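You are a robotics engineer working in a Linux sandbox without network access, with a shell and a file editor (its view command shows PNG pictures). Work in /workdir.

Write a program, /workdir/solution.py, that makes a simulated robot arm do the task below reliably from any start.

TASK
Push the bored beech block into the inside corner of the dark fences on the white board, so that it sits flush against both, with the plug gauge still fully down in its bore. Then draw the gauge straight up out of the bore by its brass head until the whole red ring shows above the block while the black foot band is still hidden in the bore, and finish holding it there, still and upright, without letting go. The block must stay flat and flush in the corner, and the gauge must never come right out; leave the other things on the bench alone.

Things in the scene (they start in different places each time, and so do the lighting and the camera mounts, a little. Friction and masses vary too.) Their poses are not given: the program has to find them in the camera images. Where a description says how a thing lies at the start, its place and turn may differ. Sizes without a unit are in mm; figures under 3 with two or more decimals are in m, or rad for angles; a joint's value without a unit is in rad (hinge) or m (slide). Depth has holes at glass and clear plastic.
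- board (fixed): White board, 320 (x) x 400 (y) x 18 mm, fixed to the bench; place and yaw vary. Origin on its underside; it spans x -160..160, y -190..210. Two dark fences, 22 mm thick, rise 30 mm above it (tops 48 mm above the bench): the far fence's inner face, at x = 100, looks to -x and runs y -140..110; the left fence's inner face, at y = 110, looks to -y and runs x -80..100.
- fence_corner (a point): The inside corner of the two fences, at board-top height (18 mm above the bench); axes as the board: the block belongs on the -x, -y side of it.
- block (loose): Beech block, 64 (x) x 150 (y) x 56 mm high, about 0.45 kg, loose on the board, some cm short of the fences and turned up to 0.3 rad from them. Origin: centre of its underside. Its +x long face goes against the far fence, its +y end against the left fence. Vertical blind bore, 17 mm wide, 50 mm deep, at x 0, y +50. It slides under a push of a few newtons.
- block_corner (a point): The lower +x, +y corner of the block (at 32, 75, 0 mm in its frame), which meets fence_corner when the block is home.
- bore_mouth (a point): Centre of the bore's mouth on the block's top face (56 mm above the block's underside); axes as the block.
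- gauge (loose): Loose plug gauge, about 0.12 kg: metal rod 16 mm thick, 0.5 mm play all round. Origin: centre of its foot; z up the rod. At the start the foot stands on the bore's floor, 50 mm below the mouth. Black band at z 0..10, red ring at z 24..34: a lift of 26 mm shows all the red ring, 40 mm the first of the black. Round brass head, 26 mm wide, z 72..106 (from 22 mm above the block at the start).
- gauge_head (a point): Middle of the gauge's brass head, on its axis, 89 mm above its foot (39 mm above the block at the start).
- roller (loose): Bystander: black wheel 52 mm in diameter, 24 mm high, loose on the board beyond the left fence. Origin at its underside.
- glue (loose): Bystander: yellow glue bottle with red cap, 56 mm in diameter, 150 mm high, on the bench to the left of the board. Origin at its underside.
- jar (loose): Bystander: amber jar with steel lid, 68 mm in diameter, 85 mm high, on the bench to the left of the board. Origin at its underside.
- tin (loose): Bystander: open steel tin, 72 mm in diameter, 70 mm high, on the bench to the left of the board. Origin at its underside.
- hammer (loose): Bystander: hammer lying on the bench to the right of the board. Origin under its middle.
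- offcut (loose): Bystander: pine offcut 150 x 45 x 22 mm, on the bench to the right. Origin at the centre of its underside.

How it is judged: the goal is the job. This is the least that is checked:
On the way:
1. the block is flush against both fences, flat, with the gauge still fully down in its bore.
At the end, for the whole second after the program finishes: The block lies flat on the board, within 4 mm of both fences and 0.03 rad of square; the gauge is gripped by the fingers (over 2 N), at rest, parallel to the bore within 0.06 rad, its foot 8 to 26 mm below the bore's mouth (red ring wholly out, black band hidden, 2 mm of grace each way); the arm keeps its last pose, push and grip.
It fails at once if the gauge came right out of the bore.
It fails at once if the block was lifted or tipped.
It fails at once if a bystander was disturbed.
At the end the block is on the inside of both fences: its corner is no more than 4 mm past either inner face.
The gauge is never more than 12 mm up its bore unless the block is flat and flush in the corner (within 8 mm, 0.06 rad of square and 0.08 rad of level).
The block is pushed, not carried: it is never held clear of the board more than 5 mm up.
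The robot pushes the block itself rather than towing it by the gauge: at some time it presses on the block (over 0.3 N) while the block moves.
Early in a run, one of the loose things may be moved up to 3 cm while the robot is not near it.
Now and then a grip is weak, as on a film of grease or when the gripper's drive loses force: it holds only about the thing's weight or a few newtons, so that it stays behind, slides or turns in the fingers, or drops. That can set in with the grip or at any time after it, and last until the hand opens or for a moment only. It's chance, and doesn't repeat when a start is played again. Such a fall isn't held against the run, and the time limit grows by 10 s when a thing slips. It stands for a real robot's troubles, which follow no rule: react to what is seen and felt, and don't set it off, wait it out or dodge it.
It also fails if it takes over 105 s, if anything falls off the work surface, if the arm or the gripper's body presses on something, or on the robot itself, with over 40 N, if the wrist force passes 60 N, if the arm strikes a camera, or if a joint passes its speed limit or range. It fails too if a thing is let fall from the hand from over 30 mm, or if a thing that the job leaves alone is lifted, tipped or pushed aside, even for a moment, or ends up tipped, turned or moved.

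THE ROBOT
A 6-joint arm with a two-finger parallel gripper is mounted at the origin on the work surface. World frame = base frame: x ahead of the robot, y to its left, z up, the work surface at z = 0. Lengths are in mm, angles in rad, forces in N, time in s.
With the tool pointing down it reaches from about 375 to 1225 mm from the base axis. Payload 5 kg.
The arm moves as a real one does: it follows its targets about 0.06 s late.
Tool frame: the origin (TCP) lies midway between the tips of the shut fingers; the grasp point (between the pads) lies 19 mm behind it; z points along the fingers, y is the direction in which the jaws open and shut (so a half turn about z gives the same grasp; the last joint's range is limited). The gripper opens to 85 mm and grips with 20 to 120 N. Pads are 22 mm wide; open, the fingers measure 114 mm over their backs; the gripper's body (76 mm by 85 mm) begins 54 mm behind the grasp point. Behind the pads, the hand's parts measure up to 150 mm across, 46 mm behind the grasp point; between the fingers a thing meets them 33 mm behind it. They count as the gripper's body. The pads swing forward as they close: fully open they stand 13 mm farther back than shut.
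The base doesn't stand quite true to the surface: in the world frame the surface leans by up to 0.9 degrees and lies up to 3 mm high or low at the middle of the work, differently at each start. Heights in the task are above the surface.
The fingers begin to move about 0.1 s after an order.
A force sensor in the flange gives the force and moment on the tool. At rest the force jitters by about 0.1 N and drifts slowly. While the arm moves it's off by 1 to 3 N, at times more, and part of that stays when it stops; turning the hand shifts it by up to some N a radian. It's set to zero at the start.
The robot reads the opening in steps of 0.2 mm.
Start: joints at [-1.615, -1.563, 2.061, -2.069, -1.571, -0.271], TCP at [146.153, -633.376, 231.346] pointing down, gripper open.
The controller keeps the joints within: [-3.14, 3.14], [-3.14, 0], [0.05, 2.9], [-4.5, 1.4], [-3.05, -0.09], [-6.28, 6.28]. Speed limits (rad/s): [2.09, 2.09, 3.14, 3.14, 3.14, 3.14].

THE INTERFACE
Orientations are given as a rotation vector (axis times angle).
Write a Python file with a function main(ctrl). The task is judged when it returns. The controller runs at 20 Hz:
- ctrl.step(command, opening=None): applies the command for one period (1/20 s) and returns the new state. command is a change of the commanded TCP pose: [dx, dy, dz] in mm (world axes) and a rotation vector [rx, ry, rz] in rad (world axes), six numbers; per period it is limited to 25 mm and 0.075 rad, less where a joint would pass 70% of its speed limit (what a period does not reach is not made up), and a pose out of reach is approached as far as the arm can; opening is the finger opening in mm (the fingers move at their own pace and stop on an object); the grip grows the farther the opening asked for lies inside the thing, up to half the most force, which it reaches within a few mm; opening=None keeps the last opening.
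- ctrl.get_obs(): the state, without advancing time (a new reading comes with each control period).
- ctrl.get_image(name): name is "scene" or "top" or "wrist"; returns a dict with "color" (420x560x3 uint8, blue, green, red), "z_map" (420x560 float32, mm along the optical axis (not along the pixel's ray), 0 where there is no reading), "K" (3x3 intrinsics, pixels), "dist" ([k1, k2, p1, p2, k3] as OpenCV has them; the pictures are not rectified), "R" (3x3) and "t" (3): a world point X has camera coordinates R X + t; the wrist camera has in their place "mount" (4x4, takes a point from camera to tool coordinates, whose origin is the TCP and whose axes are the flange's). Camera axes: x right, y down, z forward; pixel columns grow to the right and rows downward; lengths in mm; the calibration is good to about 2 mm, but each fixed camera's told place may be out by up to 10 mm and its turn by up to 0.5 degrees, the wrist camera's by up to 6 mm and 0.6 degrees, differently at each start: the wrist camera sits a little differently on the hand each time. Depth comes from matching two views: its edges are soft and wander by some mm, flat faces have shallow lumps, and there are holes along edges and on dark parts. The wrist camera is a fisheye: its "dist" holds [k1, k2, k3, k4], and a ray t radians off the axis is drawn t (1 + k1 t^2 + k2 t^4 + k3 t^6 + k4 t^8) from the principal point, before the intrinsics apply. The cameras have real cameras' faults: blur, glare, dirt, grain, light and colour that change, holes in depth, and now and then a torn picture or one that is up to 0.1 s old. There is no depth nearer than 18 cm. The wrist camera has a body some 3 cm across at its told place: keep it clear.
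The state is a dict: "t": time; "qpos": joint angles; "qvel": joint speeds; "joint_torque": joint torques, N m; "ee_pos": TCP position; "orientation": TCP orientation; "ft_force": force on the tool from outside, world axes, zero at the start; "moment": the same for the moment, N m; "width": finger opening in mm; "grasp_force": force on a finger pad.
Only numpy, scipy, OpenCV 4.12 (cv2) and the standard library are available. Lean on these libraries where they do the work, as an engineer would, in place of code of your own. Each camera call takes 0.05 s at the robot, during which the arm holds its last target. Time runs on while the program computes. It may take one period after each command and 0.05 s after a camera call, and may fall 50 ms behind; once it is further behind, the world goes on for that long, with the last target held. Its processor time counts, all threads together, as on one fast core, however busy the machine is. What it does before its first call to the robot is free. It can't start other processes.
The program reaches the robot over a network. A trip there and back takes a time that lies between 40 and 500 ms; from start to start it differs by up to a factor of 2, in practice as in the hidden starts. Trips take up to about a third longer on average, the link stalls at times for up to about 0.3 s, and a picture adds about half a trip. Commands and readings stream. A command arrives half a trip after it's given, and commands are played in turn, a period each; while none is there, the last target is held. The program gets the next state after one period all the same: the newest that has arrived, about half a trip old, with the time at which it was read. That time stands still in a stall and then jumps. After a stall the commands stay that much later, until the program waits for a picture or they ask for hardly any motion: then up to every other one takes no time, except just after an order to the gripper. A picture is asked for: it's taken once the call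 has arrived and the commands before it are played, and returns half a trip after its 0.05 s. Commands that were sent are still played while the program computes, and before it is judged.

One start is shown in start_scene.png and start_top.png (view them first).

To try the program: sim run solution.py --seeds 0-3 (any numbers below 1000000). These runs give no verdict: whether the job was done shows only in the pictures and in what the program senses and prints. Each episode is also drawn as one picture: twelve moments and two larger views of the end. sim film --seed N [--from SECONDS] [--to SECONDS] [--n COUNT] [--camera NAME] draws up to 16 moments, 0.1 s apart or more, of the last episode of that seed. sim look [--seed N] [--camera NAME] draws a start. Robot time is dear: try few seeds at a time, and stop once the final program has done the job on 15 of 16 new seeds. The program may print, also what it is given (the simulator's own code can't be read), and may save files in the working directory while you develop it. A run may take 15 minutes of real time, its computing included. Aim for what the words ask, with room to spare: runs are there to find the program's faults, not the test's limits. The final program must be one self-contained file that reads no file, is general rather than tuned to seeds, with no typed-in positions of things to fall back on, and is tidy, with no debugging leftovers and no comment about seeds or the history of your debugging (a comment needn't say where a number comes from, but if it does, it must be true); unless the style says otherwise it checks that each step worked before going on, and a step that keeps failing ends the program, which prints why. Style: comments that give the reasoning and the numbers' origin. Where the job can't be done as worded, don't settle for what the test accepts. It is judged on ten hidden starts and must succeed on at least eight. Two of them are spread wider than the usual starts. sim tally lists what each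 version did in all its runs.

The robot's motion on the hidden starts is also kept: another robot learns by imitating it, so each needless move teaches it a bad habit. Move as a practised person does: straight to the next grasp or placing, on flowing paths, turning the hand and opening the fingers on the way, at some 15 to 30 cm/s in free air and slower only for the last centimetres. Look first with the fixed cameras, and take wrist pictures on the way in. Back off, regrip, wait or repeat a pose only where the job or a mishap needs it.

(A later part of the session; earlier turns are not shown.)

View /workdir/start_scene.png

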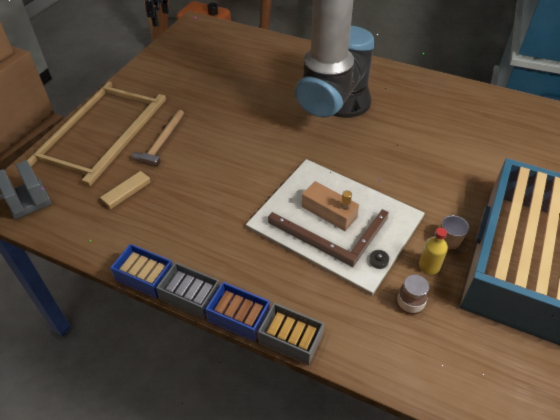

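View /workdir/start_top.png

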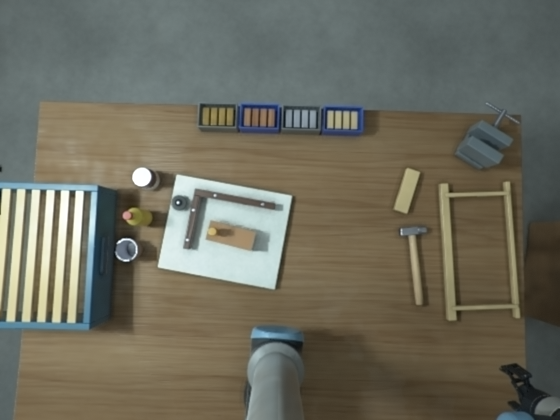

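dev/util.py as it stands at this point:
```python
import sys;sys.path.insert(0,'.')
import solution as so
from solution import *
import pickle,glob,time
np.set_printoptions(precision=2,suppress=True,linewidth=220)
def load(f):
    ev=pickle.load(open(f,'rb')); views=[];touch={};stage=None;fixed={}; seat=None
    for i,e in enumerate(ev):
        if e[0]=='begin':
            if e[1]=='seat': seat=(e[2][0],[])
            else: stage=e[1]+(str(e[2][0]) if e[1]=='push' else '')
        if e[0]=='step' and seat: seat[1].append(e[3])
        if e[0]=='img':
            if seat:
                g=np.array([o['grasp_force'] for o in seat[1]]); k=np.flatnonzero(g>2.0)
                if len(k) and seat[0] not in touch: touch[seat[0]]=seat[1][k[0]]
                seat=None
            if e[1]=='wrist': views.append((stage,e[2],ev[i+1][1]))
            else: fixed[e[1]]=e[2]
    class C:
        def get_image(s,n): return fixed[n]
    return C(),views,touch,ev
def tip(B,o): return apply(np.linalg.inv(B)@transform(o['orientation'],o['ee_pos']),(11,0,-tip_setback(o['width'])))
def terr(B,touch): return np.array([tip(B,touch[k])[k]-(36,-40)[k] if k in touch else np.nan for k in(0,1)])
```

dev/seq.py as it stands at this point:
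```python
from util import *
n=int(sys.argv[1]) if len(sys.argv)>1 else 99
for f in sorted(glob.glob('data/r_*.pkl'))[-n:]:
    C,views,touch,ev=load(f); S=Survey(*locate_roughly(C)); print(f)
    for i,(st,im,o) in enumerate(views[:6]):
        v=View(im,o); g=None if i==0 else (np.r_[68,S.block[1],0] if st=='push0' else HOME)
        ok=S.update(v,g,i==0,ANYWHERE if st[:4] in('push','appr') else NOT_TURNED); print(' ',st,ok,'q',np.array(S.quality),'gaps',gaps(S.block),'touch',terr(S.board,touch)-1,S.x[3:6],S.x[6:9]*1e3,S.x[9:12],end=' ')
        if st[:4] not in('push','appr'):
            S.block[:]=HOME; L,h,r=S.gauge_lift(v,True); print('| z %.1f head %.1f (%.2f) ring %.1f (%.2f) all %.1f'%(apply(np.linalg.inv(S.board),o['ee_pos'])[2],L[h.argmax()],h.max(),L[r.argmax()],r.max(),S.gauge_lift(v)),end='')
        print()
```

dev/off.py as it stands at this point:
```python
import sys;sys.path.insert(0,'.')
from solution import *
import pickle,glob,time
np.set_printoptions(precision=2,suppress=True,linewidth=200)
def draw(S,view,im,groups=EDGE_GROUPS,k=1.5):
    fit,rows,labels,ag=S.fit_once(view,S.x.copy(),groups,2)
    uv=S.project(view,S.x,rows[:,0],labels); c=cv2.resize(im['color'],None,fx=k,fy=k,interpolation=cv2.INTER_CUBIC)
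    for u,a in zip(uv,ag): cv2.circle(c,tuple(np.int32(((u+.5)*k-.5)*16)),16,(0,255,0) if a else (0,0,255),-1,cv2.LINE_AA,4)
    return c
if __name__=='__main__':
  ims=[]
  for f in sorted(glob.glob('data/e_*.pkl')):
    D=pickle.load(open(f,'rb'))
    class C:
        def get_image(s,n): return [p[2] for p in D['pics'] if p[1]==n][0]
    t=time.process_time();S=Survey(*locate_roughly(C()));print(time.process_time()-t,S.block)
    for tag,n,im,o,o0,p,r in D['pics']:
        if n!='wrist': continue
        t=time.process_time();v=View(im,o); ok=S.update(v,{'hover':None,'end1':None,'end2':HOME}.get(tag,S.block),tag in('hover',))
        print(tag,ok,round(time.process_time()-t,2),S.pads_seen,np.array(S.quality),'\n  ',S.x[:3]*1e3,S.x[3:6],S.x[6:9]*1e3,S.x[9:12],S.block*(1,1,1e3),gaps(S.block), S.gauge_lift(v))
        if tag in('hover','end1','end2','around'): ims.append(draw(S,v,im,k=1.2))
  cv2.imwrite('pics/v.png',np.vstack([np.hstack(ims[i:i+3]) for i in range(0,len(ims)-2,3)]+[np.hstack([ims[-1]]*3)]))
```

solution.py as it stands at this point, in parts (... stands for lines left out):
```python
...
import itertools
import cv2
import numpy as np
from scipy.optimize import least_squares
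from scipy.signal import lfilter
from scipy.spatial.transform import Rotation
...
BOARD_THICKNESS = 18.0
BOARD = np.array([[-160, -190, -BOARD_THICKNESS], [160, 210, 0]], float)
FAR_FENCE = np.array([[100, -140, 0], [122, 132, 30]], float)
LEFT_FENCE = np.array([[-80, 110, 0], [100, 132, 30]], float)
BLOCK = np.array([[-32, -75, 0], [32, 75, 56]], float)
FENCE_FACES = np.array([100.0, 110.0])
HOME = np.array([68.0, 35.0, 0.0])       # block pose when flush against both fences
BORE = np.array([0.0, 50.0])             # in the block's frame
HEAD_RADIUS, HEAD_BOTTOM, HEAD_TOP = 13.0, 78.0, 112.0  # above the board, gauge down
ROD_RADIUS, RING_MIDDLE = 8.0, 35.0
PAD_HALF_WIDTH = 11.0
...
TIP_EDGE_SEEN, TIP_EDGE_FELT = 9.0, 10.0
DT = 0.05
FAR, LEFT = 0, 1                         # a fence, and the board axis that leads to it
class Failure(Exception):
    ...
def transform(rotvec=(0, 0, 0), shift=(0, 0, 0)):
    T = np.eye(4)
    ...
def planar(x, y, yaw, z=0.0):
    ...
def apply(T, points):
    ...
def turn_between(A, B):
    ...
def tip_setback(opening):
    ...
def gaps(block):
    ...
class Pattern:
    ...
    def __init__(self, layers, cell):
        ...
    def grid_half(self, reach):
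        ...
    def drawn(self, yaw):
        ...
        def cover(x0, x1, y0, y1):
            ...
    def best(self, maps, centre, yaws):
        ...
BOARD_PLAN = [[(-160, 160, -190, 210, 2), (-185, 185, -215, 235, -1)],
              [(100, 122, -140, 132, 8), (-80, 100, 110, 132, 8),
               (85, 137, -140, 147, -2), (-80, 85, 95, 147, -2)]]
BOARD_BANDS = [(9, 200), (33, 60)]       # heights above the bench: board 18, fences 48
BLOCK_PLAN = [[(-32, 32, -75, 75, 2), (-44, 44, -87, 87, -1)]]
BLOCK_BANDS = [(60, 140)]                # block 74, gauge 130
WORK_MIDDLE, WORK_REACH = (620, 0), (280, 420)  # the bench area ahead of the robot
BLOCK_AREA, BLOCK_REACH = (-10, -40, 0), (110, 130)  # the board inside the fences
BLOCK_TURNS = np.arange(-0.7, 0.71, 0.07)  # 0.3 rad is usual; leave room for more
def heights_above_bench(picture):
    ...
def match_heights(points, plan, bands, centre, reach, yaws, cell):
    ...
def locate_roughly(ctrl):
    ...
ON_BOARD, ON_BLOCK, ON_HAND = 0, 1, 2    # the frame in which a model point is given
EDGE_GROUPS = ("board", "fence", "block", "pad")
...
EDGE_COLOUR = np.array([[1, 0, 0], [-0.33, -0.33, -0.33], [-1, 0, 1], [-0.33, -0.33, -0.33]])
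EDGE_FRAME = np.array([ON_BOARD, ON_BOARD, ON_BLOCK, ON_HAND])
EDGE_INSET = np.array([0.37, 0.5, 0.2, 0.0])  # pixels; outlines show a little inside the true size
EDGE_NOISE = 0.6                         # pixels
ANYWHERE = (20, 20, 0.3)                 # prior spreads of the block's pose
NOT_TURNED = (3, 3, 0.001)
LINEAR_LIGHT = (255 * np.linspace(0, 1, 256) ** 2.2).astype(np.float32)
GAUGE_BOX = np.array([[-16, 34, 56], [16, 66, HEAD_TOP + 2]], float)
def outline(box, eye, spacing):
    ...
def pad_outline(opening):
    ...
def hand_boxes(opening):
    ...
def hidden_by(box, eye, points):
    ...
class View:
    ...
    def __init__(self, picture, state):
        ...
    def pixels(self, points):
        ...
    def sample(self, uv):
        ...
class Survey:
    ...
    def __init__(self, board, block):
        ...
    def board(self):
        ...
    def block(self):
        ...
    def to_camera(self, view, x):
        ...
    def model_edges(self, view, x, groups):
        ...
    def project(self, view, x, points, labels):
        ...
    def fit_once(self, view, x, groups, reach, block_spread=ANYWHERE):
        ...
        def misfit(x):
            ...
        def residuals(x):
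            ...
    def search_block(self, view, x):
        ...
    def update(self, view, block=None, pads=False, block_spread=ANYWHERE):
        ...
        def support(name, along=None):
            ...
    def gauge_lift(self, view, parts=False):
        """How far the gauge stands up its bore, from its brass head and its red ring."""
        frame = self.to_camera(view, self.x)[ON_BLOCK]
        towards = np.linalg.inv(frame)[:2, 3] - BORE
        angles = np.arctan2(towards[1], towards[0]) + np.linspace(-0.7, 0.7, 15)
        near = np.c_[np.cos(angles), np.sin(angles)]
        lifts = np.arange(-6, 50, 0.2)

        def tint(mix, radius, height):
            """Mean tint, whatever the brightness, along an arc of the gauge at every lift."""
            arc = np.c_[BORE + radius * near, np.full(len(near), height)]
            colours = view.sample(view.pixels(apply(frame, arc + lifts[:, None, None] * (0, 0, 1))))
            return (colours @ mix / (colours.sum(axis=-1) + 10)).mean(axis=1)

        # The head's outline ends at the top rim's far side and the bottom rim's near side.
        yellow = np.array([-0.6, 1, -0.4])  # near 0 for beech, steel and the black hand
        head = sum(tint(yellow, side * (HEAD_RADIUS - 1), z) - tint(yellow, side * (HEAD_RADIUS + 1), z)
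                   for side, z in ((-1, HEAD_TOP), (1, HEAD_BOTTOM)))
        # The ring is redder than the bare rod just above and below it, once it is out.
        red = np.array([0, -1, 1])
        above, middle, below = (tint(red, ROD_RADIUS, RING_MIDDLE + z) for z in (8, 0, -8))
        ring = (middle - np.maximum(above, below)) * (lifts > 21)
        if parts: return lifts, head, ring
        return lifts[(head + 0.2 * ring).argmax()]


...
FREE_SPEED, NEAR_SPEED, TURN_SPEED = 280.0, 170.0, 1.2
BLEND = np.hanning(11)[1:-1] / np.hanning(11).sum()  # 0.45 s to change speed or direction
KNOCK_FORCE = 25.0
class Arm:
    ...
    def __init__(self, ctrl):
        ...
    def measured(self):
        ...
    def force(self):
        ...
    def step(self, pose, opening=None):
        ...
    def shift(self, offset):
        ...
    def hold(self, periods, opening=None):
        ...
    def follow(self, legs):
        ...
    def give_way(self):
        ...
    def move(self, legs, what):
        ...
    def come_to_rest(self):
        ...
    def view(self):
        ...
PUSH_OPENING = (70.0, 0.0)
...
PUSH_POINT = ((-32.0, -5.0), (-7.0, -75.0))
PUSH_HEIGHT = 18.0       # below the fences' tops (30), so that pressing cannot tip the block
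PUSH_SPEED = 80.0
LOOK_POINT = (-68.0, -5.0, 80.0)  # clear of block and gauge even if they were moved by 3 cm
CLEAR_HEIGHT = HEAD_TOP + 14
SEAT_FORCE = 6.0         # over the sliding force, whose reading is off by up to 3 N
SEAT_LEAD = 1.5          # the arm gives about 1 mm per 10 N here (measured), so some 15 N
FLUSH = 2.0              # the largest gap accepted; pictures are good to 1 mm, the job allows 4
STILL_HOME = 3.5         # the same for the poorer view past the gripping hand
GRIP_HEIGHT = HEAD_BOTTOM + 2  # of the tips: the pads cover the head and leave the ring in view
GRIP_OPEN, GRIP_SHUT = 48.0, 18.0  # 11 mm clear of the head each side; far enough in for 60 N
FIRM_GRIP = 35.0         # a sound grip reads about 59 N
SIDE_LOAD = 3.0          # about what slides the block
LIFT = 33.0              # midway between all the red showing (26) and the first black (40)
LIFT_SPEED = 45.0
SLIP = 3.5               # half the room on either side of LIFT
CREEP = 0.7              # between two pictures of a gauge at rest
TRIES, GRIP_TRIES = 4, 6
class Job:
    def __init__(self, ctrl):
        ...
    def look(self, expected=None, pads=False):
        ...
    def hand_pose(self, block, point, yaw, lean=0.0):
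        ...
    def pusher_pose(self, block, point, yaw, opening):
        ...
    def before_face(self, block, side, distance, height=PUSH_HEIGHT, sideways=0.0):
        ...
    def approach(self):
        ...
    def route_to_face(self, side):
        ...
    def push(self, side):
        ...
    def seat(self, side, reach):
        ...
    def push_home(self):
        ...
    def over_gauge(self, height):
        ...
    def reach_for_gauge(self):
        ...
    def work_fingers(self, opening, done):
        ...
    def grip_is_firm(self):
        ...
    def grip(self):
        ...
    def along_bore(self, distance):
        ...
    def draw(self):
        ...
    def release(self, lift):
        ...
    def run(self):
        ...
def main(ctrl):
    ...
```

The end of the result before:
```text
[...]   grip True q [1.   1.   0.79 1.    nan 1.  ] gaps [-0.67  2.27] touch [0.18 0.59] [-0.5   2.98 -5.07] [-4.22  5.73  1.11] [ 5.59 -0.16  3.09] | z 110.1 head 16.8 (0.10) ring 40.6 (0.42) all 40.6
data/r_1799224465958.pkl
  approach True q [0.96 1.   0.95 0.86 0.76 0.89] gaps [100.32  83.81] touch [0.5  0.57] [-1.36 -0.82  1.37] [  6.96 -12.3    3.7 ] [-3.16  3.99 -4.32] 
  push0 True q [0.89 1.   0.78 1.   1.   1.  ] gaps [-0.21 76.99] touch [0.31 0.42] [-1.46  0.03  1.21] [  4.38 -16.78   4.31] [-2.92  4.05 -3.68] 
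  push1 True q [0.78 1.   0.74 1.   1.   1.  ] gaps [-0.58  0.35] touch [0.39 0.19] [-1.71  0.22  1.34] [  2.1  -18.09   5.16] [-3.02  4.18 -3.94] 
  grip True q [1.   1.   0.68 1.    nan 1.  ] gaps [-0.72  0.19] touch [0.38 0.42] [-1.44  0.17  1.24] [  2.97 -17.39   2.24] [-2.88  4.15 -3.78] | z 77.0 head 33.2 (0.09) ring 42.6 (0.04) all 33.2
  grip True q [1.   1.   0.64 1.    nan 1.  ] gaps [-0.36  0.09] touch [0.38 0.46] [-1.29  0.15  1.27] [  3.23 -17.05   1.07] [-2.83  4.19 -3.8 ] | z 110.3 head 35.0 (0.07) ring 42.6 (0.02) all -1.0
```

```bash
cd /workdir; cat > dev/gv.py <<'E'
from util import *
n=int(sys.argv[1]); ims=[]
for f in sorted(glob.glob('data/r_*.pkl'))[-n:]:
    C,views,touch,ev=load(f); S=Survey(*locate_roughly(C))
    for i,(st,im,o) in enumerate(views[:5]):
        v=View(im,o); g=None if i==0 else (np.r_[68,S.block[1],0] if st=='push0' else HOME)
        ok=S.update(v,g,i==0,ANYWHERE if st[:4] in('push','appr') else NOT_TURNED)
        if st[:4] not in('push','appr'):
            S.block[:]=HOME; z=apply(np.linalg.inv(S.board),o['ee_pos'])[2]; L=33 if z>100 else 0
            fr=S.to_camera(v,S.x)[ON_BLOCK]; a=np.linspace(0,6.28,40); c=np.c_[np.cos(a),np.sin(a)]; k=4
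            col=v.colour; t=(col@[-.6,1,-.4])/(col.sum(-1)+10)
            two=[]
            for src in (im['color'],cv2.cvtColor(np.uint8(np.clip(t*1000+60,0,255)),cv2.COLOR_GRAY2BGR)):
                I=cv2.resize(src[190:310,265:345],None,fx=k,fy=k,interpolation=cv2.INTER_CUBIC)
                for r,h in((13,112+L),(13,78+L),(8.5,56),(8,30+L),(8,40+L)):
                    if h<56: continue
                    for u in v.pixels(apply(fr,np.c_[BORE+r*c,np.full(40,h)])): cv2.circle(I,tuple(np.int32((u-(265,190)+.5)*k)),1,(255,0,0),-1)
                two.append(I)
            ims.append(np.vstack(two))
cv2.imwrite('pics/v.png',np.hstack(ims[:6]))
E
python3 dev/gv.py 4
```

View /workdir/pics/v.png

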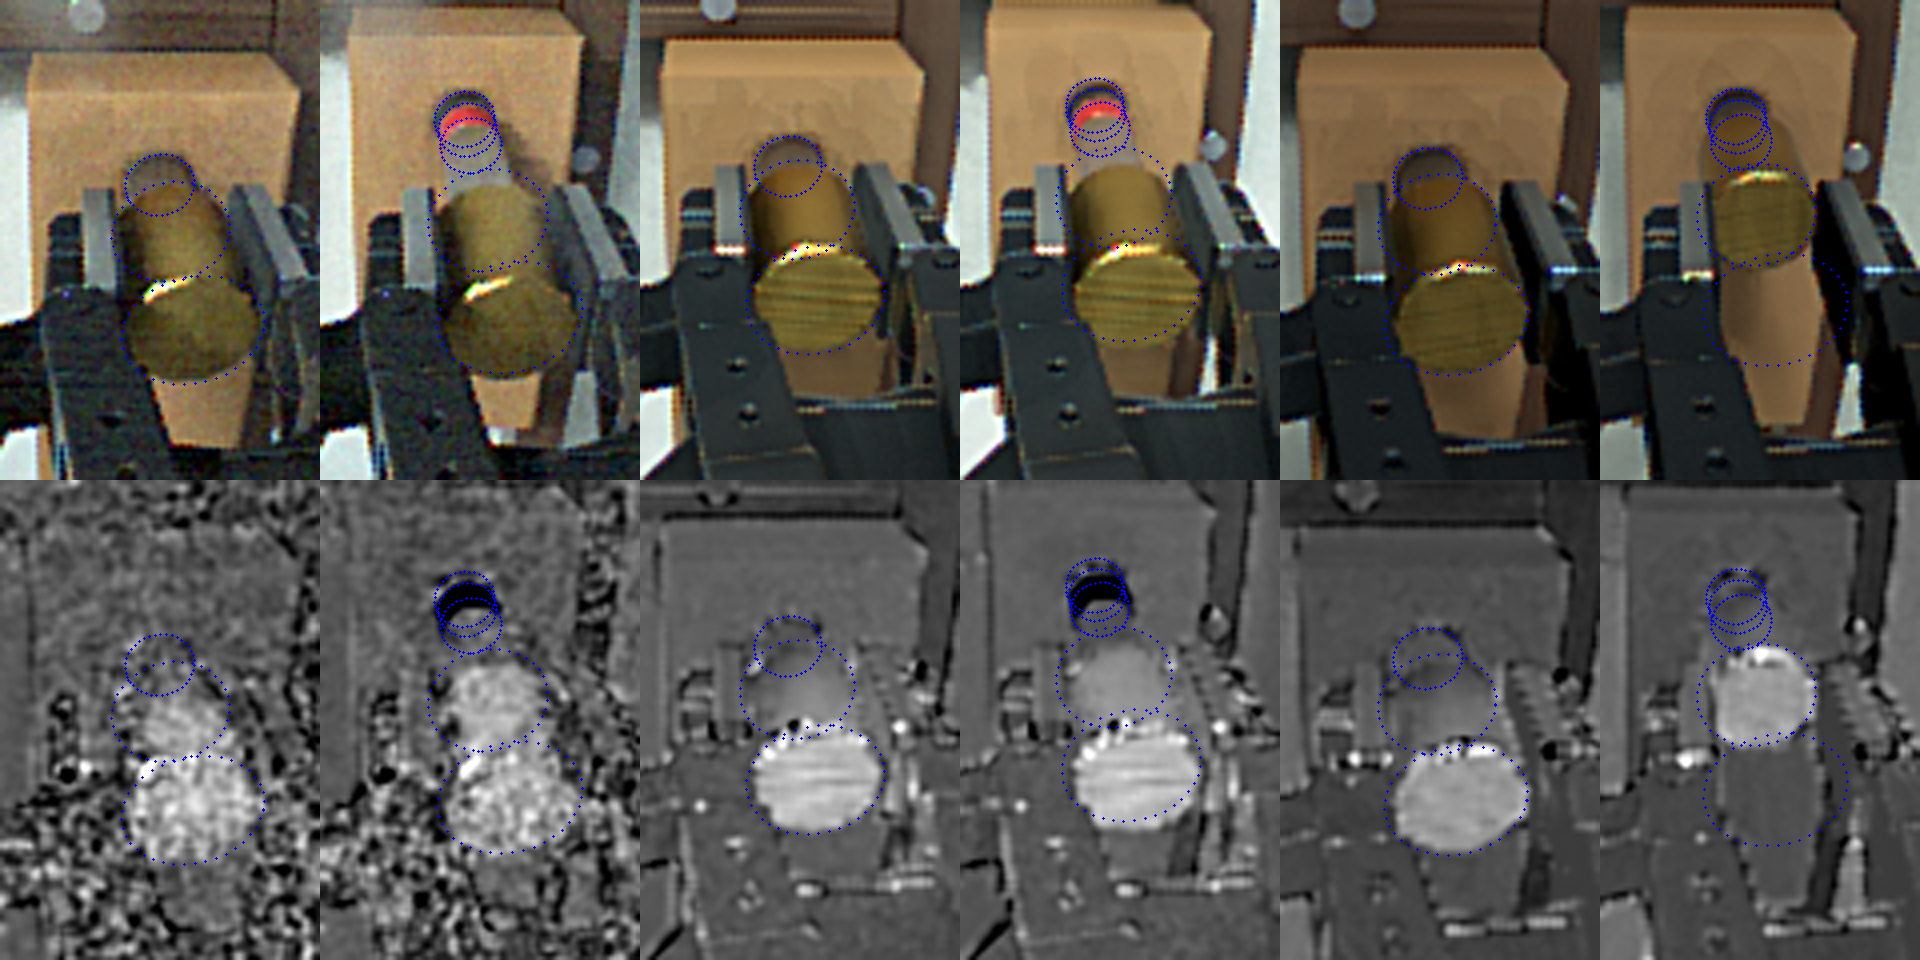

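```bash
cd /workdir; python3 - <<'E'
s=open('solution.py').read()
a=s.index("        # The head's outline ends");b=s.index("        # The ring is redder")
s=s[:a]+'''        # The head's flat top is plainly yellow (its sides mirror the beech), and its far
        # rim stands out against the block.  A negative radius is on that far side.
        yellow = np.array([-0.6, 1, -0.4])  # near 0 for beech, steel and the black hand
        disc = np.mean([tint(yellow, r, HEAD_TOP) for r in (-9, -5, 0, 5, 9)], axis=0)
        rim = tint(yellow, 1 - HEAD_RADIUS, HEAD_TOP) - tint(yellow, -1 - HEAD_RADIUS, HEAD_TOP)
        head = disc + rim
'''+s[b:]
open('solution.py','w').write(s)
E
python3 dev/seq.py | grep head | sed 's/.*|//'; cat solution.py dev/rec_tail.py > dev/rec.py; sim run dev/rec.py --seeds 5-8
```

```text
 z 77.4 head -0.8 (0.14) ring 43.4 (0.06) all -0.8
 z 110.6 head 33.6 (0.14) ring 35.4 (0.45) all 35.4
 z 76.0 head -1.2 (0.20) ring 39.8 (0.05) all -1.2
 z 110.1 head 36.0 (0.21) ring 40.6 (0.42) all 40.6
 z 77.0 head -1.4 (0.16) ring 42.6 (0.04) all -1.4
 z 110.3 head -0.8 (0.16) ring 42.6 (0.02) all -0.8
seed 5: ran (7.38 s, 0.41 s of it while the program computed)
  peaks (forces smoothed over 0.04 s; joint_speed as a share of its limit): {'wrist_N': 4.8, 'joint_speed': 0.25}
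  printed:
    t=4.8 fit False gaps [104.34  88.32] yaw -0.210 mount [0. 0. 0.] tilt [0. 0.]
    t=5.1 fit False gaps [104.34  88.32] yaw -0.210 mount [0. 0. 0.] tilt [0. 0.]
    t=5.6 fit False gaps [104.34  88.32] yaw -0.210 mount [0. 0. 0.] tilt [0. 0.]
    t=6.0 fit False gaps [104.34  88.32] yaw -0.210 mount [0. 0. 0.] tilt [0. 0.]
    Stopped: the wrist camera's pictures do not fit the board and block
    /workdir/data/r_1799224705529.pkl
seed 6: ran (18.17 s, 0.18 s of it while the program computed)
  peaks (forces smoothed over 0.04 s; joint_speed as a share of its limit): {'wrist_N': 17.64, 'joint_speed': 0.55}
  printed:
    t=4.2 fit True gaps [56.58 69.19] yaw -0.099 mount [-2.71 -1.1   3.01] tilt [ 2.05 10.2 ]
    t=7.2 fit True gaps [ 0.09 65.34] yaw -0.001 mount [-2.86 -1.55  3.19] tilt [ 2.56 15.21]
    t=11.7 fit True gaps [0.38 0.23] yaw -0.001 mount [-3.2  -1.1   3.13] tilt [-1.56  9.82]
    t=16.5 fit True gaps [-0.12  0.95] yaw 0.000 mount [-2.81 -1.17  2.96] tilt [-0.09 10.93]
    Done: the block is home and the gauge is held 33 mm up its bore.
    /workdir/data/r_1799224714095.pkl
seed 7: ran (17.67 s, 0.17 s of it while the program computed)
  peaks (forces smoothed over 0.04 s; joint_speed as a share of its limit): {'wrist_N': 18.75, 'joint_speed': 0.55}
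  printed:
    t=4.4 fit True gaps [90.93 58.96] yaw 0.178 mount [ 0.36 -0.82  0.59] tilt [ 4.99 -1.71]
    t=7.6 fit True gaps [ 0.06 52.14] yaw -0.000 mount [ 0.83 -0.07  0.23] tilt [ 9.4  -4.71]
    t=11.6 fit True gaps [0.18 0.09] yaw 0.003 mount [1.1  0.19 0.29] tilt [ 9.07 -9.  ]
    t=16.1 fit True gaps [-0.19  0.86] yaw -0.000 mount [1.64 0.11 0.09] tilt [11.34 -7.51]
    Done: the block is home and the gauge is held 32 mm up its bore.
    /workdir/data/r_1799224715141.pkl
seed 8: ran (17.87 s, 0.18 s of it while the program computed)
  peaks (forces smoothed over 0.04 s; joint_speed as a share of its limit): {'wrist_N': 17.07, 'joint_speed': 0.53}
  printed:
    t=4.3 fit True gaps [58.8  81.52] yaw -0.080 mount [ 1.21 -1.78 -0.33] tilt [-3.12  4.51]
    t=7.2 fit True gaps [ 0.1  79.12] yaw -0.002 mount [ 1.46 -1.72 -0.37] tilt [-0.91  5.9 ]
    t=11.8 fit True gaps [-0.03  0.08] yaw 0.005 mount [ 1.47 -1.49 -0.36] tilt [-2.26  3.18]
    t=16.3 fit True gaps [-0.18  0.1 ] yaw -0.000 mount [ 1.9  -1.51 -0.25] tilt [-1.1   3.82]
    Done: the block is home and the gauge is held 32 mm up its bore.
    /workdir/data/r_1799224714693.pkl
seed 5 drawn, picture: /workdir/pics/film_12_5.png
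seed 6 drawn, picture: /workdir/pics/film_12_6.png
seed 7 drawn, picture: /workdir/pics/film_12_7.png
seed 8 drawn, picture: /workdir/pics/film_12_8.png
4 run
```

```bash
cd /workdir; cat > dev/dbg.py <<'E'
from util import *
from off import draw
C,views,touch,ev=load(glob.glob('data/r_*%s.pkl'%sys.argv[1])[0]); S=Survey(*locate_roughly(C)); ims=[]
st,im,o=views[0]; v=View(im,o); x=S.x.copy(); groups=['board','fence','pad']
def show(x,g):
    S2=Survey(S.rough_board,x[12:]);S2.x=x.copy();return draw(S2,v,im,g,k=1.6)
ims.append(show(x,groups+['block']))
for reach in(24,10,4): x=S.fit_once(v,x,groups if reach<20 else groups[:2],reach)[0].x; print(x)
x[12:]=S.search_block(v,x); print(x[12:]); ims.append(show(x,groups+['block']))
for reach in(10,4,2): x=S.fit_once(v,x,groups+['block'],reach)[0].x; print(x[12:])
ims.append(show(x,groups+['block'])); print(S.update(v,None,True),S.quality)
ims.append(cv2.resize(im['color'][120:260,200:387],ims[0].shape[1::-1],interpolation=cv2.INTER_NEAREST))
cv2.imwrite('pics/v.png',np.vstack([np.hstack(ims[:2]),np.hstack(ims[2:])]))
E
python3 dev/dbg.py 705529
```

View /workdir/pics/v.png

```text
[ -0.    -0.    -0.01  -1.46   0.45  -0.43  -0.    -0.    -0.     0.18  -1.59  -0.43 -20.   -45.    -0.21]
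[ -0.     0.    -0.    -2.87   4.29  -1.75   0.01  -0.     0.    -0.02  -3.63  -0.11 -20.   -45.    -0.21]
[ -0.     0.    -0.    -2.74   4.19  -2.14   0.01  -0.     0.     0.56  -3.73   0.18 -20.   -45.    -0.21]
[-19.   -43.    -0.28]
[-15.87 -45.37  -0.26]
[-17.2  -44.94  -0.26]
[-17.55 -44.76  -0.26]
False [np.float64(0.96), np.float64(1.0), np.float64(0.9821428571428571), np.float64(0.9210526315789473), np.float64(0.9047619047619048), np.float64(0.26153846153846155)]
```

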